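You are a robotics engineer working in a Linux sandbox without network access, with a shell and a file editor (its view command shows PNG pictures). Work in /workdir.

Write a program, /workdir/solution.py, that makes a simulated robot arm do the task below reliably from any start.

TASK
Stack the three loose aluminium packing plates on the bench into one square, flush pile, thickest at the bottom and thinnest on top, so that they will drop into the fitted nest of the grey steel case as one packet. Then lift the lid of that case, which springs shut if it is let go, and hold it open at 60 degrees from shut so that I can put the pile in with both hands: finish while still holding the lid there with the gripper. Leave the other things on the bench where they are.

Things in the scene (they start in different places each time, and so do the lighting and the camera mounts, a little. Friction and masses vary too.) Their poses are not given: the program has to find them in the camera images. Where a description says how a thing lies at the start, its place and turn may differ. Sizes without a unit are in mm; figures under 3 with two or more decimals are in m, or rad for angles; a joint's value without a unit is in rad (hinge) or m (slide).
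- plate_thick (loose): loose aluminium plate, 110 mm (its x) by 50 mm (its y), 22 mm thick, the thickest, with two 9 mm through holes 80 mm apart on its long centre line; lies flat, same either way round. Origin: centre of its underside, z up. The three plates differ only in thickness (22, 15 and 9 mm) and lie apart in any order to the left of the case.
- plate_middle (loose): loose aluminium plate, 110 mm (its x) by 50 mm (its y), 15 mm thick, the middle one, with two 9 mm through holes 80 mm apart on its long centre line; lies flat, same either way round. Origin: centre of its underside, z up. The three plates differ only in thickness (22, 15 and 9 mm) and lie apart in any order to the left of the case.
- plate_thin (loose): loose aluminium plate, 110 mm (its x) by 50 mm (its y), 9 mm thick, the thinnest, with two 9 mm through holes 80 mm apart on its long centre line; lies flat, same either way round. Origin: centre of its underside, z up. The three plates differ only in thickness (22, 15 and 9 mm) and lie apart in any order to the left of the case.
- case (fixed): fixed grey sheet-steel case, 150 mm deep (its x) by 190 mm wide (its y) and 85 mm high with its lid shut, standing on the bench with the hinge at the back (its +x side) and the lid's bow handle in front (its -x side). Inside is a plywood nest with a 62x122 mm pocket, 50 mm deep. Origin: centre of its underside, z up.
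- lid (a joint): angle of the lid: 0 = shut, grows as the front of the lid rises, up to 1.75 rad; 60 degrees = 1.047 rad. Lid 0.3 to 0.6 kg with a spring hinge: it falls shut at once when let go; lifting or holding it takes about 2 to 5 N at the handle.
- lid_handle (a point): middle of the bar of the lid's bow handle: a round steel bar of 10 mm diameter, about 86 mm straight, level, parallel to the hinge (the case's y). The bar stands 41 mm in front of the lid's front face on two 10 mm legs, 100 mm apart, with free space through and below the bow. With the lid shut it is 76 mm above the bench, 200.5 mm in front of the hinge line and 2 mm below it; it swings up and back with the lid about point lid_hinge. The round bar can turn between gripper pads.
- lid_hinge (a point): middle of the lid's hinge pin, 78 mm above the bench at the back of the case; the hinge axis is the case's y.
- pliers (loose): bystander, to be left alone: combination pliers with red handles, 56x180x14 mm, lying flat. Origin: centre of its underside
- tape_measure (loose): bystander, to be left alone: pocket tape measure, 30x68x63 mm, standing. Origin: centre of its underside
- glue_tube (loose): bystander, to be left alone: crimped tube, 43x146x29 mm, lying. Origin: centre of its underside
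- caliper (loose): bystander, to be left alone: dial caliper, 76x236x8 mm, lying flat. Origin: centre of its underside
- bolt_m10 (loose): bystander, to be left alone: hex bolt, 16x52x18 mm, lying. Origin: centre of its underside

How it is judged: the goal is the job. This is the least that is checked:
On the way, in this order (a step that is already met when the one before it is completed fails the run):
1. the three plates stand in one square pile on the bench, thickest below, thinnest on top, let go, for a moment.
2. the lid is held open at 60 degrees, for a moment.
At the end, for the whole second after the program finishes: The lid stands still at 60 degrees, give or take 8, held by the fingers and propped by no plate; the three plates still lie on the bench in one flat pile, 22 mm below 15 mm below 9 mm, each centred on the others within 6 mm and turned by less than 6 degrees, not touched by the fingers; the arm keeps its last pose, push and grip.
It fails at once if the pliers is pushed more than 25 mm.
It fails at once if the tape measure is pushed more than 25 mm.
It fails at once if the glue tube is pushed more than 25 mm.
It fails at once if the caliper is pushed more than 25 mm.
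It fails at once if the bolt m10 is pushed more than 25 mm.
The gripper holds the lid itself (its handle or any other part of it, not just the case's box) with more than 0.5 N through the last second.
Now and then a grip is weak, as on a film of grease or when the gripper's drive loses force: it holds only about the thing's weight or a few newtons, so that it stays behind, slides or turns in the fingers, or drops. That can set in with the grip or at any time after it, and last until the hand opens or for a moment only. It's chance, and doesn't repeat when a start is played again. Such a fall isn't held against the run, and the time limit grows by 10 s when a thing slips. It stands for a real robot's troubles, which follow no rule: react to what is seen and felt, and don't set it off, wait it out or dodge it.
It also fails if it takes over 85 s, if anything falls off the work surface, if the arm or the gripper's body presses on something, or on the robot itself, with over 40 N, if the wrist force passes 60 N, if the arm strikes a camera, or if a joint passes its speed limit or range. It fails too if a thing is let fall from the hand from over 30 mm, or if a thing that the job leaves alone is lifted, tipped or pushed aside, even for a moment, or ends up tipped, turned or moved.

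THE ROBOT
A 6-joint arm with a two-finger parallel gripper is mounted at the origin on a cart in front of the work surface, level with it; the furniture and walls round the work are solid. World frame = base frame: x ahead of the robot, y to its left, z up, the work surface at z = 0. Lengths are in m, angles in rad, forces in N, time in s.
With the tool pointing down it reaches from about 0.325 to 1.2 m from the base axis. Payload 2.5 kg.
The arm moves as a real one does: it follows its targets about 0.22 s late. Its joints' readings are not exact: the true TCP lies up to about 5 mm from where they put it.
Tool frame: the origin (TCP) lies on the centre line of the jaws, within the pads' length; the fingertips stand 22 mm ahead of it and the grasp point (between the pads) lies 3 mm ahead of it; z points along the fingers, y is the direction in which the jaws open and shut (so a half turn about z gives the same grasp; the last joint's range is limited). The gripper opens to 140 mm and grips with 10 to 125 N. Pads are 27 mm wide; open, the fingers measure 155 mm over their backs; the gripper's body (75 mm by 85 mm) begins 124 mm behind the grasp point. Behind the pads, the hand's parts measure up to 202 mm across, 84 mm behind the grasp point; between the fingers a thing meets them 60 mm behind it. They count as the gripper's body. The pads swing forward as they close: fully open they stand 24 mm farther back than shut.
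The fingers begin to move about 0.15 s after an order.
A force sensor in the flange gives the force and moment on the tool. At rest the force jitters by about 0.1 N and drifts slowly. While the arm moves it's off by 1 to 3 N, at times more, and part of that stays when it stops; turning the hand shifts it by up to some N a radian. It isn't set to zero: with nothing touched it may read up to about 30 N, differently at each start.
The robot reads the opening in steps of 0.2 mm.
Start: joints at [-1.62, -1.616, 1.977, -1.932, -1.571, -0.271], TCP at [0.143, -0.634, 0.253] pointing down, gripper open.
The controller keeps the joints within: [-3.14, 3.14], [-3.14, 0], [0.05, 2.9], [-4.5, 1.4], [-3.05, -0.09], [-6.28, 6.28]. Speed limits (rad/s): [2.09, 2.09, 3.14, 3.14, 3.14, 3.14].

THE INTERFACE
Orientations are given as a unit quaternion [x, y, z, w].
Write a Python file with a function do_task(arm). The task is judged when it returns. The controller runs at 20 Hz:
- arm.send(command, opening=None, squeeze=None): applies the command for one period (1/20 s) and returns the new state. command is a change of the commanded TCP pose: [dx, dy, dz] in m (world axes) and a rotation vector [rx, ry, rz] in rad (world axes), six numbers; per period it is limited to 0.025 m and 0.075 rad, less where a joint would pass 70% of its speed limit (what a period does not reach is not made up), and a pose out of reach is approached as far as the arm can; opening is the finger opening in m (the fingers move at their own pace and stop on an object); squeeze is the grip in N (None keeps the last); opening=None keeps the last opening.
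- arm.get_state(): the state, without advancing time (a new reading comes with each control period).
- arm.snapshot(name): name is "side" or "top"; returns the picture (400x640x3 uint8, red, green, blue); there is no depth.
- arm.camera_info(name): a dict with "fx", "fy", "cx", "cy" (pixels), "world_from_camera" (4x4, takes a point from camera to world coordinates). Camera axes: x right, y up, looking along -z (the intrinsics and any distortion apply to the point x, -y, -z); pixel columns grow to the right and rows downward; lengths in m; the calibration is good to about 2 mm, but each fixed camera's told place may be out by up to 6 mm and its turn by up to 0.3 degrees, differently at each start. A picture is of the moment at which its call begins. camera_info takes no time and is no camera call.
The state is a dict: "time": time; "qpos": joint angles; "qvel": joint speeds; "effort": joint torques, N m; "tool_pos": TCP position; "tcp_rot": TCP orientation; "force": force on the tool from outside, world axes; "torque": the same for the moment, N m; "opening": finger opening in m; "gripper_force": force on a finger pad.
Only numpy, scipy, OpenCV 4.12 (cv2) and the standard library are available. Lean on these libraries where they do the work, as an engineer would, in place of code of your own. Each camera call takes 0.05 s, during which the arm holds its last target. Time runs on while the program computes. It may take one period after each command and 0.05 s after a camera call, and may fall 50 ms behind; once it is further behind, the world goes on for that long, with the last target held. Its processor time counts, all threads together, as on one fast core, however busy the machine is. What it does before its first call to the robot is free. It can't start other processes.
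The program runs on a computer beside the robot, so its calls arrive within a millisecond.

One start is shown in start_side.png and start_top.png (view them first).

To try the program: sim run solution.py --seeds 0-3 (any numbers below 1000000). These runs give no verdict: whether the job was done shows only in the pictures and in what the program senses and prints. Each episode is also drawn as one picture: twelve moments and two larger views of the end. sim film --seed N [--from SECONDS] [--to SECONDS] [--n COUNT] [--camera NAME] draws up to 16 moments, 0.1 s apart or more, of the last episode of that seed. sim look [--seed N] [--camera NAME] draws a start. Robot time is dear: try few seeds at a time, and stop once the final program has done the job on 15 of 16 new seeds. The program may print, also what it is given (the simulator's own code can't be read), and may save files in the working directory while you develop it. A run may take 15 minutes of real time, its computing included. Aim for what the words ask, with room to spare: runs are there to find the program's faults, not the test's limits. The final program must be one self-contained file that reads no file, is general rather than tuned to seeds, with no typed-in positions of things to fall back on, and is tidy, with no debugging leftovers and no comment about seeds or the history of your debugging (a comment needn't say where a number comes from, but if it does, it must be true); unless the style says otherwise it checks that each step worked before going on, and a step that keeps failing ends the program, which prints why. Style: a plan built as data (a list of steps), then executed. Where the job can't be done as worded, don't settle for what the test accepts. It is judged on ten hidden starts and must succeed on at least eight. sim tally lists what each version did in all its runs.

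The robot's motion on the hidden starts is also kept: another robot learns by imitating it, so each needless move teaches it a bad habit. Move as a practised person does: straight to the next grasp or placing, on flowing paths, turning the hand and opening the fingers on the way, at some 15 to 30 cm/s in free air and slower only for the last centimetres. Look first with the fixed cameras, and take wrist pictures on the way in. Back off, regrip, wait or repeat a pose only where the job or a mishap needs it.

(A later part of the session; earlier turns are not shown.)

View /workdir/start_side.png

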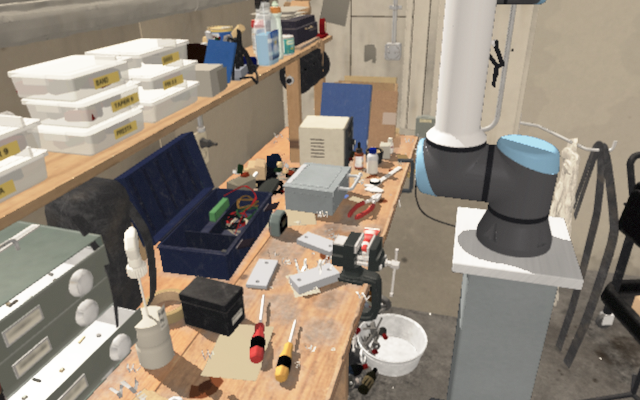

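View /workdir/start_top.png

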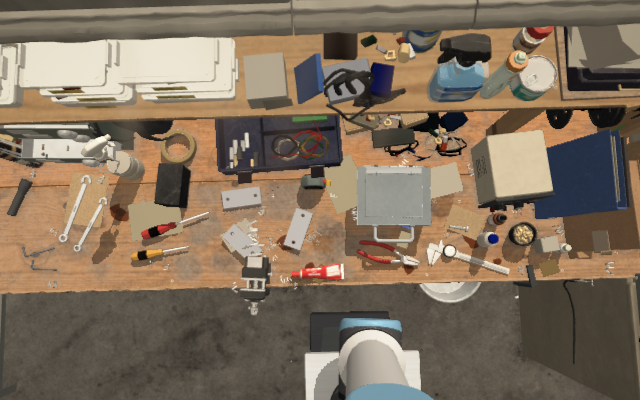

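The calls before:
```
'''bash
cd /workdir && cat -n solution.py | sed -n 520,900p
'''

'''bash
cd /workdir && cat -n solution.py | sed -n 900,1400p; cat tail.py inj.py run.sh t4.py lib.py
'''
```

```text
   520	        dark = morph(morph(dark.astype(np.uint8), cv2.MORPH_OPEN, 3), cv2.MORPH_CLOSE, 11)
   521	        solid &= [view.sample(dark, ground + z * UP) > 0 for z in layers]
   522	    labels, _ = ndimage.label(solid)
   523	    standing = solid & np.isin(labels, np.intersect1d(labels[0], labels[4]))
   524	    heights = (standing * (layers[:, None, None] + HeightMap.LAYER / 2)).max(0)
   525	    return HeightMap(heights.repeat(2, 0).repeat(2, 1))
   526	
   527	
   528	def find_red_tools(top):
   529	    red, green, blue = cv2.split(top.sample(top.picture, bench_grid(HeightMap.CELL, 0.015)).astype(np.float32))
   530	    tools = (green < 0.55 * red) & (red - green > 3.5 * (green - blue)) & (red - green > 30)
   531	    tools = morph(tools.astype(np.uint8), cv2.MORPH_CLOSE, 7)
   532	    heights = np.zeros_like(red)
   533	    for contour in cv2.findContours(tools, cv2.RETR_EXTERNAL, cv2.CHAIN_APPROX_SIMPLE)[0]:
   534	        if max(cv2.minAreaRect(contour)[1]) * HeightMap.CELL > 0.025:
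   535	            cv2.fillConvexPoly(heights, cv2.convexHull(contour), 0.04)
   536	    return HeightMap(morph(heights, cv2.MORPH_DILATE, 3))
   537	
   538	
   539	def find_rods(top, plates, tools):
   540	    """Long bright rods, such as the blades of screwdrivers. They can reach over the thin plate unseen."""
   541	    grid = bench_grid(HeightMap.CELL, 0.015)
   542	    bright = top.seen_at(grid)[..., BRIGHT]
   543	    to_plate = {name: plate.distance(level(grid)) for name, plate in plates.items()}
   544	    rods = (morph(bright, cv2.MORPH_TOPHAT, 5) > 0.25 * bright) & (np.min(list(to_plate.values()), 0) > 0.003)
   545	    heights = np.zeros_like(bright)
   546	    for contour in cv2.findContours(rods.astype(np.uint8), cv2.RETR_EXTERNAL, cv2.CHAIN_APPROX_NONE)[0]:
   547	        width, length = np.sort(cv2.minAreaRect(contour)[1]) * HeightMap.CELL
   548	        has_handle = tools.clearance(grid[contour[:, 0, 1], contour[:, 0, 0]]).min() < 0.006
   549	        if length > (0.02 if has_handle else 0.045) and width < 0.009:
   550	            direction, middle = cv2.fitLine(contour, cv2.DIST_L2, 0, 0.01, 0.01).reshape(2, 2)
   551	            along = (contour[:, 0] - middle) @ direction
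   552	            ends = []
   553	            for k in (along.argmin(), along.argmax()):
   554	                j, i = contour[k, 0]
   555	                hidden = max(ROD_LENGTH - length, 0.0) if to_plate["thin"][i, j] < 0.012 else 0.0
   556	                reach = along[k] + np.sign(along[k]) * (hidden + 0.006) / HeightMap.CELL
   557	                ends.append(np.rint(middle + reach * direction).astype(int).tolist())
   558	            cv2.line(heights, *ends, 0.02, 2)
   559	    return HeightMap(heights)
   560	
   561	
   562	class Surroundings:
   563	    """Everything that hand and plates should keep clear of."""
   564	
   565	    def __init__(self, views, case, plates):
   566	        self.case, self.plates = case, plates
   567	        self.bulky = find_bulky_things(views, plates.values())
   568	        self.tools = find_red_tools(views[0])
   569	        self.rods = find_rods(views[0], plates, self.tools)
   570	
   571	    def risk(self, points, but=(), margin=0.0025, rods=True):
   572	        """Rates sets of points (the last axis but one): near 0 when well clear, 1 or more on contact.
   573	
   574	        The plates named in but are left out. The bulky things are mapped too large, so they weigh less.
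   575	        """
   576	        def nearness(distances):
   577	            least = np.min(distances, 0).min(-1)
   578	            return np.exp(-np.maximum(least, 0) / margin) - np.minimum(least, 0) / 0.015
   579	
   580	        boxes = [self.case] + [plate for name, plate in self.plates.items() if name not in but]
   581	        maps = [self.tools, self.rods] if rods else [self.tools]
   582	        sharp = [box.distance(points) for box in boxes] + [m.clearance(points) for m in maps]
   583	        return 8 * nearness(sharp) + nearness([self.bulky.clearance(points)])
   584	
   585	    def reaches_over(self, plate):
   586	        """Whether something would stop the plate from being lifted straight up."""
   587	        return (self.bulky.clearance(plate.rim() + 0.03 * UP).min() < -0.004
   588	                or self.rods.clearance(plate.face(0.0) + 0.005 * UP).min() < 0.002)
   589	
   590	    def clear_spot(self, name):
   591	        """A place near the plates with room for this plate and the fingers at any yaw, or None."""
   592	        grid = bench_grid(0.006, 0.005)
   593	        others = [plate.distance(grid) for other, plate in self.plates.items() if other != name]
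   594	        room = np.min([self.bulky.clearance(grid + 0.05 * UP) - 0.01, self.tools.clearance(grid) - 0.005,
   595	                       self.rods.clearance(grid), self.case.to_local(grid)[..., 1] - LID_WIDTH / 2 - 0.02, *others], 0)
   596	        away = np.linalg.norm(level(grid - np.mean([p.pos for p in self.plates.values()], 0)), axis=2)
   597	        fits = (room > 0.068) & (away < 0.3) & (grid[..., 0] > SAFE_X)
   598	        score = np.where(fits, np.minimum(room, 0.09) - 0.1 * away, -9)
   599	        return level(grid[np.unravel_index(np.argmax(score), score.shape)]) if fits.any() else None
   600	
   601	
   602	# ---------------------------------------------------------------- moving the hand
   603	
   604	def tip_reach(opening):
   605	    """How far the fingertips stand ahead of the TCP; the pads swing back on links as they open."""
   606	    return 0.022 - 0.1 * (1 - np.sqrt(1 - (opening / 0.2 - 0.049) ** 2))
   607	
   608	
   609	def hand_points(opening):
   610	    """The lower outline of pads and links in the tool frame, with the space that the pads sweep in closing."""
   611	    half, tip = opening / 2, tip_reach(min(opening, PLATE_WIDTH))
   612	    rows = [(y, tip, PAD_WIDTH / 2) for y in np.linspace(min(half, PLATE_WIDTH / 2), half + 0.007, 4)]
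   613	    rows += [(half + 0.013, -0.025, PAD_WIDTH / 2), (half + 0.022, -0.048, 0.0175), (half + 0.031, -0.048, 0.0175)]
   614	    return np.array([[x, side * y, z] for y, z, wide in rows for x in np.linspace(-wide, wide, 5) for side in (-1, 1)])
   615	
   616	
   617	def duration(distance, speed):
   618	    """The time that a move takes with its ramps."""
   619	    return abs(distance) / speed + min(0.4, 0.15 + abs(distance) / speed)
   620	
   621	
   622	@dataclass
   623	class Move:
   624	    """A smooth displacement; overlapping moves add up to one flowing path."""
   625	    start: float
   626	    length: float
   627	    shift: Callable             # of the share of the move that is done
   628	    turn: np.ndarray
   629	
   630	    @classmethod
   631	    def straight(cls, start, length, shift, turn=np.zeros(3), bow=np.zeros(3)):
   632	        return cls(start, length, lambda s: s * shift + np.sin(np.pi * s) * bow, turn)
   633	
   634	    @property
   635	    def end(self):
   636	        return self.start + self.length
   637	
   638	    def share(self, time):
   639	        ramp = min(0.4, self.length / 2)
   640	
   641	        def ramped(t):
   642	            early = np.clip(t, 0.0, ramp)
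   643	            return early / 2 - ramp / (2 * np.pi) * np.sin(np.pi * early / ramp) + np.maximum(t - ramp, 0.0)
   644	
   645	        return (ramped(time - self.start) - ramped(time - self.end + ramp)) / (self.length - ramp)
   646	
   647	
   648	def arch(time, start, goal, turn, speed, cruise, bow, straight_up, straight_down):
   649	    """The moves of one arch: up to the cruising height, across while turning, and down to the goal.
   650	
   651	    Its corners are rounded, but for about straight_up above the start and straight_down above the goal.
   652	    """
   653	    rise, drop = max(cruise - start[2], 0.0), cruise - goal[2]
   654	    up = Move.straight(time, duration(rise, RISE_SPEED), rise * UP)
   655	    across = level(goal - start) + min(cruise - start[2], 0.0) * UP
   656	    length = max(duration(np.hypot(np.linalg.norm(across), 2.2 * np.linalg.norm(bow)), speed),
   657	                 duration(np.linalg.norm(turn), TURN_SPEED))
   658	    wait = min(straight_up / RISE_SPEED + 0.1, up.length) if straight_up > 0 and rise > 0 else 0.0
   659	    over = Move.straight(time + wait, length, across, turn, bow)
   660	    descent = duration(drop, 0.8 * RISE_SPEED)
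   661	    overlap = descent * max(0.0, 1 - straight_down / drop)
   662	    down = Move.straight(max(over.end - overlap, up.end - 0.2), descent, -drop * UP)
   663	    return [up, over, down]
   664	
   665	
   666	class Hand:
   667	    """Turns queued moves into the controller's commands and keeps the latest readings."""
   668	
   669	    def __init__(self, arm):
   670	        self.arm, self.state = arm, arm.get_state()
   671	        self.target, self.target_rot = self.pos, self.rot
   672	        self.sent, self.sent_rot = self.pos, self.rot
   673	        self.opening, self.squeeze = None, None
   674	        self.clock, self.moves = 0.0, []
   675	        self.forces = deque([self.force], maxlen=12)
   676	
   677	    @property
   678	    def pos(self):
   679	        return np.array(self.state["tool_pos"], float)
   680	
   681	    @property
   682	    def rot(self):
   683	        return Rotation.from_quat(self.state["tcp_rot"]).as_matrix()
   684	
   685	    @property
   686	    def force(self):
   687	        return np.array(self.state["force"], float)
   688	
   689	    @property
   690	    def usual_force(self):
   691	        return np.median(self.forces, 0)
   692	
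   693	    @property
   694	    def gap(self):
   695	        return self.state["opening"]
   696	
   697	    @property
   698	    def goal(self):
   699	        """Where the queued moves end."""
   700	        return self.target + sum(m.shift(1.0) - m.shift(m.share(self.clock)) for m in self.moves)
   701	
   702	    @property
   703	    def time_left(self):
   704	        return max((m.end - self.clock for m in self.moves), default=0.0)
   705	
   706	    def queue(self, length, shift, turn=np.zeros(3)):
   707	        self.moves.append(Move.straight(self.clock, length, shift, turn))
   708	
   709	    def rise_to(self, height):
   710	        rise = max(height - self.goal[2], 0.0)
   711	        self.queue(duration(rise, RISE_SPEED), rise * UP)
   712	
   713	    def turn_to(self, rot):
   714	        """The shorter turn to this orientation or to the equal grasp half a turn round."""
   715	        return min((rotation_vector(r @ self.target_rot.T) for r in (rot, rot * [-1, -1, 1])), key=np.linalg.norm)
   716	
   717	    def tick(self, periods=1):
   718	        """Sends one command that advances the moves by so many periods."""
   719	        before, self.clock = self.clock, self.clock + periods * PERIOD
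   720	        for move in self.moves:
   721	            was, now = move.share(before), move.share(self.clock)
   722	            self.target = self.target + move.shift(now) - move.shift(was)
   723	            self.target_rot = rotation((now - was) * move.turn) @ self.target_rot
   724	        self.moves = [m for m in self.moves if m.end > self.clock]
   725	        shift, turn = self.target - self.sent, rotation_vector(self.target_rot @ self.sent_rot.T)
   726	        scale = 1 / max(1.0, np.linalg.norm(shift) / 0.024, np.linalg.norm(turn) / 0.072)
   727	        self.sent, self.sent_rot = self.sent + scale * shift, rotation(scale * turn) @ self.sent_rot
   728	        self.state = self.arm.send(scale * np.r_[shift, turn], opening=self.opening, squeeze=self.squeeze)
   729	        self.forces.append(self.force)
   730	
   731	    def run(self, seconds):
   732	        for _ in range(round(seconds / PERIOD)):
   733	            self.tick()
   734	
   735	    def brake(self):
   736	        """Drops the queued moves; the arm's own lag rounds the stop."""
   737	        self.moves = []
   738	
   739	    def back_off(self, distance):
   740	        """Takes back the commands that the arm has not yet followed."""
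   741	        self.brake()
   742	        self.target = self.pos + distance * UP
   743	        self.tick()
   744	
   745	    def pressed(self, limit):
   746	        return (self.force - self.usual_force)[2] > limit
   747	
   748	    def arrive(self):
   749	        """Finishes the queued moves. Stops and returns False if the hand meets something."""
   750	        while self.moves:
   751	            self.tick()
   752	            if self.pressed(BUMP_FORCE):
   753	                self.back_off(0.001)
   754	                return False
   755	        return True
   756	
   757	    def touch_down(self, depth):
   758	        """Creeps down by up to depth. Returns whether it felt a touch."""
   759	        for _ in range(round(depth / TOUCH_SPEED / PERIOD)):
   760	            self.target = self.target - TOUCH_SPEED * PERIOD * UP
   761	            self.tick()
   762	            if self.pressed(TOUCH_FORCE):
   763	                self.back_off(0.0005)
   764	                return True
   765	        return False
   766	
   767	    def close(self, squeeze, each_period=lambda: None):
   768	        """Shuts the fingers until they stand still."""
   769	        self.opening, self.squeeze = 0.0, squeeze
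   770	        gaps = []
   771	        while len(gaps) < 6 or (gaps[-3] - gaps[-1] > 0.0005 and len(gaps) < 40):
   772	            each_period()
   773	            self.tick()
   774	            gaps.append(self.gap)
   775	
   776	
   777	# ---------------------------------------------------------------- the robot's picture of the job
   778	
   779	class Grip:
   780	    """Where a gripped plate is, as the cameras see it.
   781	
   782	    The estimate has five parts: the x and y offset from the arm's readings to the cameras' world,
   783	    and the plate's shift along its length, its yaw and its pitch in the hand. A plate gripped near
   784	    one end may droop; it is also turned by the pad that reaches it first, and friction keeps it so.
   785	    """
   786	
   787	    def __init__(self, hand, plate, offset, offset_cov):
   788	        self.hand, self.plate = hand, plate
   789	        self.released = None        # the hand's pose when it let go
   790	        along, across, down = (hand.rot * [1, -1, 1]).T
   791	        relative = plate.pos - hand.pos - offset
   792	        self.depth = relative @ down
   793	        lever = relative @ along - np.clip(relative @ along, -PAD_WIDTH / 2, PAD_WIDTH / 2)
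   794	        yaw_per_push = lever / (lever ** 2 + (PLATE_LENGTH ** 2 + PLATE_WIDTH ** 2) / 12)
   795	        self.estimate = np.r_[offset[:2], relative @ along, yaw_per_push * (relative @ across), 0.0]
   796	        from_offset = np.vstack([np.eye(2), -along[:2], -yaw_per_push * across[:2], np.zeros(2)])
   797	        self.cov = (from_offset @ offset_cov @ from_offset.T
   798	                    + np.diag([0, 0, 0.0015, 0.01 + 0.0007 * abs(yaw_per_push), 0]) ** 2)
   799	        self.drift = np.array([0.0003, 0.0003, 0.0003, 0.002, 0.003 + abs(lever)])      # from picture to picture
   800	
   801	    @property
   802	    def offset(self):
   803	        """The offset and its covariance, as they hold for another place on the bench."""
   804	        return np.r_[self.estimate[:2], 0.0], self.cov[:2, :2] + np.eye(2) * 0.001 ** 2
   805	
   806	    def plate_at(self, pos, rot, estimate):
   807	        turned = rot @ FLIP @ rotation([0.0, estimate[4], estimate[3]])
   808	        between_pads = pos + np.r_[estimate[:2], 0.0] + (self.depth - self.plate.height / 2) * rot[:, 2]
   809	        origin = between_pads + turned @ [estimate[2], 0.0, -self.plate.height / 2]
   810	        return replace(self.plate, pos=origin, rot=turned, shows_foot=self.released is None)
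   811	
   812	    def held(self):
   813	        return self.plate_at(self.hand.pos, self.hand.rot, self.estimate)
   814	
   815	    def laid_flat(self):
   816	        return np.r_[self.estimate[:4], 0.0]
   817	
   818	    def let_go(self):
   819	        self.released = self.hand.pos, self.hand.rot
   820	        self.estimate = self.laid_flat()
   821	        self.cov[4] = self.cov[:, 4] = 0.0
   822	        self.drift[4] = 0.001
   823	
   824	    def edges_in_sight(self, box, eye):
   825	        edges = box.edges(eye)
   826	        if self.released is not None:
   827	            return edges
   828	        rays = edges[:, None, :3] + np.arange(0, 0.14, 0.004)[:, None] * unit(box.to_local(eye))
   829	        x, y, z = np.abs(rays + [self.estimate[2], 0.0, 0.0]).T
   830	        behind_finger = (x < 0.017) & (y > PLATE_WIDTH / 2 + 0.0005) & (y < np.where(z < 0.065, 0.036, 0.065))
   831	        return edges[~behind_finger.any(0)]
   832	
   833	    def update(self, view):
   834	        """Folds in a picture of the plate: in the hand at its latest readings, or where it was let go."""
   835	        pos, rot = self.released or (self.hand.pos, self.hand.rot)
   836	        self.cov = self.cov + np.diag(self.drift ** 2)
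   837	        root, x = np.linalg.cholesky(self.cov), np.zeros(5)
   838	
   839	        def plate(x):
   840	            return self.plate_at(pos, rot, self.estimate + root @ x)
   841	
   842	        def residuals(x):
   843	            return np.r_[softened(matches.residuals(view.camera, plate(x)), reach / 3), x]
   844	
   845	        edges = self.edges_in_sight(plate(x), view.camera.pos)
   846	        for reach in (3.0, 1.5):
   847	            matches = match_edges(view, plate(x), reach, edges)
   848	            fit = least_squares(residuals, x, max_nfev=5)
   849	            x = fit.x
   850	        if matches.support(view.camera, plate(x)) > 0.25:
   851	            self.estimate = self.estimate + root @ x
   852	            self.cov = root @ np.linalg.inv(fit.jac.T @ fit.jac) @ root.T
   853	
   854	
   855	class Job:
   856	    """The robot, its cameras and what it knows of the bench."""
   857	
   858	    def __init__(self, arm):
   859	        self.arm = arm
   860	        self.cameras = {name: Camera.from_info(arm.camera_info(name)) for name in ("top", "side")}
   861	        views = [self.look("top"), self.look("side")]
   862	        self.case, self.plates = survey(views)
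   863	        self.cameras = {"top": views[0].camera, "side": views[1].camera}
   864	        self.around = Surroundings(views, self.case, self.plates)
   865	        self.hand = Hand(arm)
   866	        self.offset, self.offset_cov = USUAL_OFFSET, np.eye(2) * 0.0028 ** 2
   867	        self.grip = None            # of the plate in the hand
   868	        self.handled = None         # name of the plate last handled, until its place is confirmed
   869	        self.extra_depth = 0.0      # grips go deeper once the fingers have shut above a plate
   870	        self.no_load = None         # force reading just before the bar is gripped
   871	
   872	    def look(self, name):
   873	        return View(self.cameras[name], self.arm.snapshot(name))
   874	
   875	    def glance(self, name):
   876	        """A picture taken without breaking the hand's stride."""
   877	        self.hand.tick(2)
   878	        return self.look(name)
   879	
   880	    def learn_from_landing(self, views):
   881	        """Refines the offset from pictures of the plate that was last let go."""
   882	        if self.grip is not None and self.grip.released is not None:
   883	            for view in views:
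   884	                self.grip.update(view)
   885	            self.offset, self.offset_cov = self.grip.offset
   886	
   887	    def site(self, name, on):
   888	        """The pose for a plate on another plate or on the "bench", turned from its own by as little as can be."""
   889	        plate, thick = self.plates[name], self.plates["thick"]
   890	        if on == "bench":
   891	            spot = self.around.clear_spot(name)
   892	            if spot is None:
   893	                raise Failure(f"there is no bare place for the {name} plate")
   894	            return Box(spot, rotation(np.arctan2(plate.rot[1, 0], plate.rot[0, 0]) * UP), plate.height)
   895	        lower = self.plates[on]
   896	        rot = thick.rot if thick.rot[:, 0] @ plate.rot[:, 0] > 0 else thick.rot * [-1, -1, 1]
   897	        return Box(level(lower.pos + thick.pos) / 2 + lower.top[2] * UP, rot, plate.height, shows_foot=False)
   898	
   899	    def choose_grasp(self, name, site):
   900	        """Where to put the TCP (in the plate's frame) and how far to open, clear of things here and at the site."""
```

```text
   900	        """Where to put the TCP (in the plate's frame) and how far to open, clear of things here and at the site."""
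   901	        plate = self.plates[name]
   902	        height = tip_reach(PLATE_WIDTH) + plate.height / 3 - self.extra_depth
   903	        across = plate.rot[:2, 1]
   904	        narrow = PLATE_WIDTH + 2 * (0.002 + 2.5 * np.sqrt(across @ self.offset_cov @ across))
   905	        shifts = np.array([[x, 0.0, height] for x in np.linspace(-0.036, 0.036, 19)])
   906	        at_site = self.around.risk(site.to_world(hand_points(RELEASE_OPENING) @ FLIP + shifts[:, None]),
   907	                                   but=(name, "thick", "middle") if site.pos[2] > 0 else (name,))
   908	        beneath = [other for other, box in self.plates.items() if box.top[2] < plate.pos[2] + 0.002]
   909	        options = []
   910	        for opening, bias in ((narrow + 0.006, 0.0), (narrow, 0.08)):
   911	            here = self.around.risk(plate.to_world(hand_points(opening) @ FLIP + shifts[:, None]), but=(name, *beneath))
   912	            cost = bias + here + 0.7 * at_site + 0.1 * np.abs(shifts[:, 0] / 0.036) + 0.5 * (shifts[:, 0] / 0.036) ** 4
   913	            options.append((cost.min(), shifts[cost.argmin()], opening))
   914	        return min(options, key=lambda option: option[0])[1:]
   915	
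   916	    def way_out(self, name, site):
   917	        """The shift that slides the held plate out from under whatever reaches over it; mostly none."""
   918	        hand, plate = self.hand, self.grip.held()
   919	        above = np.vstack([plate.rim(), plate.face().reshape(-1, 3)[::2]]) + 0.005 * UP
   920	        if plate.pos[2] > 0.003 or not self.around.reaches_over(plate):
   921	            return np.zeros(3)
   922	        shifts = np.array([[np.cos(a) * d, np.sin(a) * d, 0.0] for a in np.radians(np.arange(0, 360, 15))
   923	                           for d in np.arange(0.012, 0.11, 0.012)])
   924	        fingers = hand.pos + self.offset + hand_points(PLATE_WIDTH)[::3] @ hand.rot.T
   925	        on_the_way = np.array([0.33, 0.67, 1.0])[:, None, None, None] * shifts[:, None]
   926	        cost = (self.around.risk(above[::2] + shifts[:, None], but=(name,))
   927	                + self.around.risk(fingers + on_the_way, but=(name,)).max(0)
   928	                + self.around.risk(plate.rim()[::2] - 0.003 * UP + on_the_way[:2], but=(name,), rods=False).mean(0)
   929	                + 6 * np.linalg.norm(shifts, axis=1) + 3 * np.linalg.norm(site.pos - plate.pos - shifts, axis=1)
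   930	                + 100 * np.maximum(min(SAFE_X, plate.pos[0]) - plate.pos[0] - shifts[:, 0], 0))
   931	        return shifts[cost.argmin()]
   932	
   933	    def travel(self, goal, rot, speed, points, but=(), cruise=CRUISE_HEIGHT, straight_down=0.035, wait=0.0):
   934	        """Queues the shortest arch to the goal that keeps these points (tool frame) clear of things."""
   935	        hand = self.hand
   936	        start, turn = hand.goal, hand.turn_to(rot)
   937	        span = level(goal - start)
   938	        if np.linalg.norm(span) < 0.02:
   939	            cruise = max(min(cruise, start[2]), goal[2] + 0.025)
   940	        inner = min(INNER_REACH, *(np.linalg.norm(level(p)) for p in (start, goal)))
   941	
   942	        def moves(bow, straight_up, straight_down):
   943	            return arch(hand.clock + wait, start, goal, turn, speed, cruise, bow * np.cross(UP, span),
   944	                        straight_up, straight_down)
   945	
   946	        def cost(*shape):
   947	            planned = moves(*shape)
   948	            times = np.linspace(hand.clock, max(m.end for m in planned), 30)[:, None]
   949	            path = hand.target + sum(m.shift(m.share(times)) - m.shift(m.share(hand.clock)) for m in hand.moves + planned)
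   950	            rots = Rotation.from_rotvec(planned[1].share(times) * turn).as_matrix() @ hand.target_rot
   951	            swept = (path + self.offset)[:, None] + points @ rots.transpose(0, 2, 1)
   952	            too_near = np.maximum(inner - np.linalg.norm(level(path), axis=1), 0)
   953	            effort = 0.5 * times[-1, 0] + 20 * np.linalg.norm(np.diff(path, axis=0), axis=1).sum()
   954	            return self.around.risk(swept, but, margin=0.005).sum() + effort + 10 * too_near.sum()
   955	
   956	        straight_up = 0.025 if hand.target[2] < cruise - 0.04 else 0.0
   957	        bow = min(np.linspace(-0.3, 0.3, 9), key=lambda b: cost(b, straight_up, straight_down))
   958	        corners = min(product((straight_up, cruise), (straight_down, cruise)), key=lambda c: cost(bow, *c))
   959	        hand.moves += moves(bow, *corners)
   960	
   961	
   962	# ---------------------------------------------------------------- the steps
   963	
   964	def inspect(job, name, cameras, least_support=0.5):
   965	    """Checks in passing a plate that was laid down. Returns the support in the best of the pictures."""
   966	    views = [job.glance(camera) for camera in cameras]
   967	    plate = job.plates[name]
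   968	    supports = [support(view, fit_box([view], plate)) for view in views]
   969	    clear = [view for view, seen in zip(views, supports) if seen > least_support]
   970	    if clear:
   971	        job.plates[name] = fit_box(clear, plate)
   972	        job.learn_from_landing(clear)
   973	    if plate.pos[2] > 0.003 and not is_stacked(job, name):
   974	        raise Mishap(f"the {name} plate is not flush on the pile")
   975	    return max(supports)
   976	
   977	
   978	def pick_up(job, name, on):
   979	    """Grips a plate across its width, checking on the way the plate that was laid down before."""
   980	    hand, plate = job.hand, job.plates[name]
   981	    grasp, opening = job.choose_grasp(name, job.site(name, on))
   982	    job.travel(plate.to_world(grasp) - job.offset, plate.rot @ FLIP, TRAVEL_SPEED, hand_points(opening)[::3], (name,))
   983	    hand.opening = opening
   984	    if job.handled is not None:
   985	        hand.run(hand.time_left - 0.8)
   986	        if inspect(job, job.handled, ("top", "side")) < 0.25:
   987	            raise Mishap(f"the {job.handled} plate is not to be seen where it was laid")
   988	    job.handled, job.grip = name, None
   989	    if not hand.arrive():
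   990	        raise Mishap(f"the fingers met something on the way down to the {name} plate")
   991	    hand.run(0.1)
   992	    no_load = hand.usual_force
   993	
   994	    def give_way():
   995	        if (hand.force - no_load)[2] > 2 * BUMP_FORCE:
   996	            hand.target[2] = hand.pos[2] + 0.0005
   997	
   998	    hand.close(PLATE_SQUEEZE, give_way)
   999	    if hand.gap < PLATE_WIDTH / 2:
  1000	        job.extra_depth = 0.002
  1001	    if abs(hand.gap - PLATE_WIDTH) > 0.006:
  1002	        raise Mishap(f"the fingers closed to {hand.gap * 1000:.0f} mm on the {name} plate")
  1003	    job.grip = Grip(hand, plate, job.offset, job.offset_cov)
  1004	
  1005	
  1006	def lay_down(job, name, on):
  1007	    """Carries the held plate to its site, steering by the side camera, and lets go once it feels it touch."""
  1008	    hand, grip = job.hand, job.grip
  1009	    site, hover = job.site(name, on), 0.0025
  1010	    rot = rotation(hand.turn_to(site.rot @ FLIP)) @ hand.target_rot
  1011	
  1012	    def hand_pose():
  1013	        turned = rotation(-grip.estimate[3] * UP) @ rot
  1014	        return site.pos + hover * UP - grip.plate_at(np.zeros(3), turned, grip.laid_flat()).pos, turned
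  1015	
  1016	    slide = job.way_out(name, site)
  1017	    if slide.any():
  1018	        hand.queue(duration(np.linalg.norm(slide), SLIDE_SPEED), slide + 0.0005 * UP)
  1019	    underside = (grip.held().rim() - site.height * UP - job.offset - hand.pos) @ hand.rot
  1020	    points = np.vstack([hand_points(PLATE_WIDTH)[::4], underside[::2]])
  1021	    goal, aimed = hand_pose()
  1022	    job.travel(goal, aimed, CARRY_SPEED, points, (name, on), straight_down=0.02, wait=max(hand.time_left - 0.15, 0))
  1023	    next_look, landed = hand.clock + 0.3, False
  1024	    while hand.moves:
  1025	        if hand.clock >= next_look and hand.time_left > 0.35 and hand.target[2] > goal[2] - site.pos[2] + 0.005:
  1026	            grip.update(job.glance("side"))
  1027	            goal, turned = hand_pose()
  1028	            hand.queue(0.3, goal - hand.goal, rotation_vector(turned @ aimed.T))
  1029	            aimed, next_look = turned, hand.clock + 0.2
  1030	        hand.tick()
  1031	        if hand.gap < PLATE_WIDTH - 0.005:
  1032	            hand.opening = RELEASE_OPENING
  1033	            hand.back_off(0.015)
  1034	            raise Mishap(f"the {name} plate slipped from the fingers")
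  1035	        if grip.held().pos[2] < 0.003:
  1036	            job.plates[name] = grip.held()
  1037	        if hand.time_left < 0.5 and hand.target[2] < hand.pos[2] < goal[2] + 0.025 and hand.pressed(BUMP_FORCE):
  1038	            hand.back_off(0.0005)
  1039	            landed = True
  1040	    job.plates[name] = site
  1041	    if not landed and not hand.touch_down(hover + 0.005):
  1042	        raise Mishap(f"the {name} plate was not felt to touch down")
  1043	    grip.let_go()
  1044	    job.offset, job.offset_cov = grip.offset
  1045	    hand.opening = RELEASE_OPENING
  1046	    hand.run(0.25)
  1047	    hand.rise_to(CRUISE_HEIGHT)
  1048	    hand.run(0.35)
  1049	    inspect(job, name, ("side",), least_support=0.65)
  1050	
  1051	
  1052	def reach_handle(job):
  1053	    """Brings the open fingers round the bar from above, and checks the pile from both cameras on the way."""
  1054	    hand, case = job.hand, job.case
  1055	    rot = case.rot @ rotation(np.pi / 2 * UP) @ FLIP
  1056	    job.travel(case.to_world(BAR) - job.offset, rot, TRAVEL_SPEED, hand_points(BAR_OPENING)[::3],
  1057	               cruise=LID_TOP + 0.05, straight_down=0.04)
  1058	    hand.run(min(0.3, hand.time_left - 0.7))
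  1059	    hand.opening = BAR_OPENING
  1060	    if job.handled is not None:
  1061	        hand.run(hand.time_left - 0.7)
  1062	        if inspect(job, job.handled, ("top", "side")) < 0.5:
  1063	            raise Mishap("the top of the pile is not to be seen")
  1064	        job.handled = None
  1065	    if not hand.arrive():
  1066	        raise Mishap("the fingers met something on the way down to the handle")
  1067	
  1068	
  1069	def holds_bar(hand):
  1070	    return 0.004 < hand.gap < 0.014
  1071	
  1072	
  1073	def grip_handle(job):
  1074	    """Closes lightly on the bar, giving way sideways until it is centred, then takes a firm grip."""
  1075	    hand = job.hand
  1076	    hand.run(0.1)
  1077	    job.no_load, jaws = hand.usual_force, hand.rot[:, 1]
  1078	
  1079	    def give_way():
  1080	        push = (hand.force - job.no_load) @ jaws
  1081	        if abs(push) > 3:
  1082	            hand.target = hand.target + jaws * ((hand.pos - hand.target) @ jaws + push * 5e-5)
  1083	        return abs(push) > 4
  1084	
  1085	    hand.close(LIGHT_SQUEEZE, give_way)
  1086	    for _ in range(40):
  1087	        if not give_way():
  1088	            break
  1089	        hand.tick()
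  1090	    hand.squeeze = BAR_SQUEEZE
  1091	    if not holds_bar(hand):
  1092	        raise Mishap(f"the fingers closed to {hand.gap * 1000:.0f} mm on the handle")
  1093	
  1094	
  1095	def raise_lid(job):
  1096	    """Swings the bar round the hinge, giving way along the radius, and holds it."""
  1097	    hand, case = job.hand, job.case
  1098	    axis, lever = case.rot[:, 1], case.rot @ (BAR - HINGE)
  1099	    hinge = hand.pos - lever
  1100	
  1101	    def path(share):
  1102	        """The bar's arc, less the way that the bar rolls towards the tip of the loaded pad."""
  1103	        rolled = BAR_RADIUS * share * (LID_ANGLE + HOLD_LEAN)
  1104	        return rotation(share * LID_ANGLE * axis) @ lever - lever + rolled * rotation(-share * HOLD_LEAN * axis) @ UP
  1105	
  1106	    length = duration(LID_ANGLE * np.linalg.norm(lever), LID_SPEED)
  1107	    hand.moves.append(Move(hand.clock, length, path, -HOLD_LEAN * axis))
  1108	    hand.queue(length + 0.5, np.zeros(3))       # lets the arm come to rest
  1109	    deadline = hand.state["time"] + 3 * hand.time_left
  1110	    while hand.moves:
  1111	        radial = unit(hand.pos - hinge)
  1112	        push = (hand.force - job.no_load) @ radial
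  1113	        hand.target = hand.target + radial * (push - np.clip(push, -2, 3)) * 1e-5
  1114	        hand.tick(1 if abs(push) < 25 else 0)
  1115	        if hand.gap < 0.004:
  1116	            raise Mishap("the handle slipped from the fingers")
  1117	        if hand.state["time"] > deadline:
  1118	            raise Failure("the lid is jammed")
  1119	    if not holds_bar(hand):
  1120	        raise Mishap("the handle is not held")
  1121	
  1122	
  1123	# ---------------------------------------------------------------- the plan
  1124	
  1125	@dataclass
  1126	class Step:
  1127	    action: Callable
  1128	    arguments: tuple = ()
  1129	
  1130	    def __str__(self):
  1131	        return f"{self.action.__name__}({', '.join(self.arguments)})"
  1132	
  1133	
  1134	def is_stacked(job, name):
  1135	    """Whether a plate, and all below it, lie flush on the thick plate."""
  1136	    thick, middle, thin = (job.plates[n] for n in THICKNESS)
  1137	    pairs = [(middle, thick)]
  1138	    if name == "thin":
  1139	        pairs += [(thin, middle), (thin, replace(thick, height=middle.top[2]))]
  1140	    return all(is_flush(upper, lower) for upper, lower in pairs)
  1141	
  1142	
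  1143	def make_plan(job):
  1144	    """The steps that are still to be done."""
  1145	    thick, middle, thin = (job.plates[n] for n in THICKNESS)
  1146	    transfers = []
  1147	    if not is_stacked(job, "middle"):
  1148	        if covered_share(thick, thin) + covered_share(middle, thin) > 0:
  1149	            transfers.append(("thin", "bench"))
  1150	        bad_site = job.around.reaches_over(thick) or thick.pos[2] > 0.003
  1151	        if bad_site and covered_share(thick, middle) == 0 and job.around.clear_spot("thick") is not None:
  1152	            transfers.append(("thick", "bench"))
  1153	        transfers.append(("middle", "thick"))
  1154	    if not is_stacked(job, "thin"):
  1155	        transfers.append(("thin", "middle"))
  1156	    plan = [Step(action, transfer) for transfer in transfers for action in (pick_up, lay_down)]
  1157	    return plan + [Step(reach_handle), Step(grip_handle), Step(raise_lid)]
  1158	
  1159	
  1160	def recover(job):
  1161	    """Frees the hand after a mishap and, if a plate was concerned, finds out where the plates are."""
  1162	    hand, name = job.hand, job.handled
  1163	    hand.brake()
  1164	    job.handled = None
  1165	    hand.opening = BAR_OPENING if name is None else max(hand.gap, RELEASE_OPENING)
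  1166	    hand.run(0.2)
  1167	    hand.rise_to(LID_TOP + 0.03 if name is None else 0.085)
  1168	    hand.arrive()
  1169	    if name is None:
  1170	        return
  1171	    plate = job.plates[name]
  1172	    if plate.pos[2] < 0.003:
  1173	        side = job.look("side")
  1174	        seen = fit_nearby(side, replace(plate, pos=level(plate.pos)), 0.008)
  1175	        unmoved = np.linalg.norm(seen.pos - plate.pos) < 0.004
  1176	        if support(side, seen) > (0.4 if unmoved else 0.65):
  1177	            job.plates[name] = seen
  1178	            return
  1179	    aside = job.case.to_world(BAR) + 0.08 * UP
  1180	    job.travel(aside, hand.target_rot, TRAVEL_SPEED, hand_points(RELEASE_OPENING)[::3], cruise=aside[2] + 0.001)
  1181	    hand.arrive()
  1182	    views = [job.look("top"), job.look("side")]
  1183	    job.learn_from_landing(views)
  1184	    others = [n for n in THICKNESS if n != name]
  1185	    job.plates[name] = find_stray_plate(views, job.case, THICKNESS[name], [job.plates[n] for n in others])
  1186	    for other in others:
  1187	        plate = job.plates[other]
  1188	        if all(covered_share(plate, upper) < 0.6 for upper in job.plates.values()):
  1189	            job.plates[other] = max(plate, fit_box(views, plate, (5.0, 3.0, 1.5)), key=lambda b: evidence(views, b))
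  1190	
  1191	
  1192	def do_task(arm):
  1193	    try:
  1194	        job = Job(arm)
  1195	        plan, mishaps = make_plan(job), Counter()
  1196	        while plan:
  1197	            step = plan.pop(0)
  1198	            try:
  1199	                step.action(job, *step.arguments)
  1200	            except Mishap as mishap:
  1201	                print(f"{step}: {mishap}")
  1202	                mishaps[str(step)] += 1
  1203	                if mishaps[str(step)] == MAX_TRIES:
  1204	                    raise Failure(f"'{step}' failed {MAX_TRIES} times")
  1205	                recover(job)
  1206	                plan = make_plan(job)
  1207	        print("The plates are stacked and the lid is held open.")
  1208	    except Failure as failure:
  1209	        print(f"Stopped: {failure}.")

import pickle as _p, os as _o
_do=do_task; _L=[]; _P=[]; _J=[]
np.set_printoptions(precision=1,suppress=True,linewidth=170)
class _A:
    def __init__(s,a): s.a=a; s.tag=''
    def send(s,c,**k):
        st=s.a.send(c,**k); _L.append(dict(st,tag=s.tag,c=np.array(c))); return st
    def snapshot(s,n):
        st=s.a.get_state(); im=s.a.snapshot(n); _P.append((n,st,im,s.tag)); return im
    def __getattr__(s,n): return getattr(s.a,n)
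def _wrap(f):
    def g(job,*a):
        if not _J:_J.append(job)
        job.arm.tag=f.__name__; t=job.hand.state['time']; n=len(_L); f0=job.hand.force
        try: return f(job,*a)
        finally:
            F=np.array([s['force'] for s in _L[n:]]+[f0])-np.median([s['force'] for s in _L[-200:]],0)
            print('%5.1f-%5.1f'%(t,job.hand.state['time']),f.__name__,*a,'Fmax %.0f gap %.1f'%(np.linalg.norm(F,axis=1).max(),job.hand.gap*1e3),
               *(['off',job.offset[:2]*1e3,'err',job.plates['thick'].to_local(job.plates[a[0]].pos)*1e3] if f.__name__=='lay_down' else []))
    g.__name__=f.__name__; return g
for _n in 'pick_up lay_down reach_handle grip_handle raise_lid recover'.split(): globals()[_n]=_wrap(globals()[_n])
_u=Grip.update; _G=[]
def _upd(s,v):
    _u(s,v); b=s.plate_at(s.hand.pos,s.hand.rot,s.estimate); _G.append((len(_P)-1,b.to_world(s.edges_in_sight(b,v.camera.pos)[:,:3]),s.estimate.copy()))
    if VERB: print('   ',s.estimate*[1e3,1e3,1e3,57.3,57.3],np.sqrt(np.diag(s.cov))*[1e3,1e3,1e3,57.3,57.3],'sup %.2f z %.0f'%(support(v,b),b.pos[2]*1e3))
Grip.update=_upd
_cg=Job.choose_grasp;_wo=Job.way_out
def _c(s,*a):
    r=_cg(s,*a)
    if abs(r[0][0])>.001: print('      grasp shift %.0f opening %.0f'%(r[0][0]*1e3,r[1]*1e3))
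    return r
def _w(s,*a):
    r=_wo(s,*a)
    if r.any(): print('      slide',r*1e3)
    return r
Job.choose_grasp=_c;Job.way_out=_w
VERB=int(open('verb').read())
def do_task(arm):
    a=_A(arm)
    try:
        _do(a); j=_J[0]; a.tag='end'; v=[j.look('top'),j.look('side')]
        for w in v:
            b=fit_box([w],j.plates['thin']); print('final thin vs thick',j.plates['thick'].to_local(b.pos)*1e3,'%.2f'%support(w,b),end='; ')
        print('middle',j.plates['thick'].to_local(j.plates['middle'].pos)*1e3,'q3max %.2f'%max(s['qpos'][2] for s in _L))
    finally:
        j=_J[0]
        _p.dump(dict(L=_L,P=_P,G=_G,cams={k:vars(c) for k,c in j.cameras.items()},case=vars(j.case),plates={k:vars(c) for k,c in j.plates.items()}),open('logs/%.0f_%.0f.pkl'%(j.case.pos[0]*1e3,-j.case.pos[1]*1e3),'wb'))
        print('log %.0f_%.0f'%(j.case.pos[0]*1e3,-j.case.pos[1]*1e3))

_mode=[None];_done=[]
_site=Job.site
def _m(job):
    if _mode[0] is None: _mode[0]=MODES[min(MODES,key=lambda k:abs(k[0]-job.case.pos[0]*1e3)+abs(k[1]+job.case.pos[1]*1e3))]; print('MODE',_mode[0])
    return _mode[0]
def _s(job,name,on):
    b=_site(job,name,on);m=_m(job)
    if m[0]=='site' and m[1]==name and job.arm.tag=='lay_down' and not _done:
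        _done.append(1);b=replace(b,pos=b.to_world(np.array([m[2],m[3],0.]))).moved([0,0,m[4]])
    return b
Job.site=_s
_send=_A.send;_n=[0]
def _sd(s,c,**k):
    m=_mode[0]
    if m and m[0]=='drop' and s.tag==m[1] and not _done:
        _n[0]+=1
        if _n[0]>m[2]: k['opening']=_L[-1]['opening']+.004 if _n[0]==m[2]+1 else None
        if _n[0]>m[2]+6: _done.append(1)
    return _send(s,c,**k)
_A.send=_sd
MODES={(584,80):('site','middle',0,.036,.15),(588,176):('site','thin',.062,0,.1),(561,129):('drop','lay_down',26),(538,107):('drop','raise_lid',22),(599,112):('drop','lay_down',42),(625,92):('none',)}
echo ${2:-0} > verb; cat solution.py tail.py > dbg.py; sim run dbg.py --seeds $1
from lib import *
from solution import *
import time,sys,os
if os.path.exists('surv.pkl'): SV=pickle.load(open('surv.pkl','rb'))
else: SV=[]
for d in D[len(SV):]:
    v=[View(Camera.from_info(d[n+'_i']),d[n][0]) for n in('top','side')]
    case,pl=survey(v);SV.append(([w.camera for w in v],case,pl))
pickle.dump(SV,open('surv.pkl','wb'))
def get(i):
    c,case,pl=SV[i];return [View(c[k],D[i][n][0]) for k,n in enumerate(('top','side'))],case,dict(pl)
def pic(v,B,Lo,f=1.6):
    g=bench_grid(.003,.015);im=cv2.remap(v[0].picture,v[0].camera.project(g).astype('f4'),None,1)[...,::-1].copy()
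    h=B.heights[:im.shape[0],:im.shape[1]];c=cv2.applyColorMap((h/.16*255).astype('u1'),cv2.COLORMAP_JET)
    im[h>0]=c[h>0]*.7+im[h>0]*.3; m=Lo.heights>0; im[m]=im[m]*.3+np.array([255,0,255])*.7
    return cv2.resize(im[:130,115:335][::-1,::-1],None,fx=f,fy=f)
if __name__=='__main__':
  o=[]
  for i in range(40):
    v,case,pl=get(i);t=time.time();B=bulky_things(v,list(pl.values()));Lo=low_things(v[0],list(pl.values()));t=time.time()-t
    o.append(pic(v,B,Lo,1.7))
  print(t);cv2.imwrite('o1.png',np.vstack([np.hstack(o[i:i+5]) for i in range(0,len(o),5)]))
import pickle,glob,numpy as np,cv2
D=[pickle.load(open(f,'rb')) for f in sorted(glob.glob('data/*.pkl'))]
def proj(ci,P):
    T=np.array(ci['world_from_camera']);p=(np.asarray(P)-T[:3,3])@T[:3,:3]
    return np.stack([ci['cx']+ci['fx']*p[...,0]/-p[...,2],ci['cy']+ci['fy']*p[...,1]/p[...,2]],-1)
def ortho(d,cam,z,x0=.35,x1=.95,y0=-.25,y1=.65,s=.001):
    X,Y=np.meshgrid(np.arange(x1,x0,-s),np.arange(y1,y0,-s),indexing='ij')
    uv=proj(d[cam+'_i'],np.stack([X,Y,X*0+z],-1)).astype('f4')
    im=np.mean(d[cam],0).astype('u1')
    return cv2.remap(im,uv[...,0],uv[...,1],cv2.INTER_CUBIC)[...,::-1]
```

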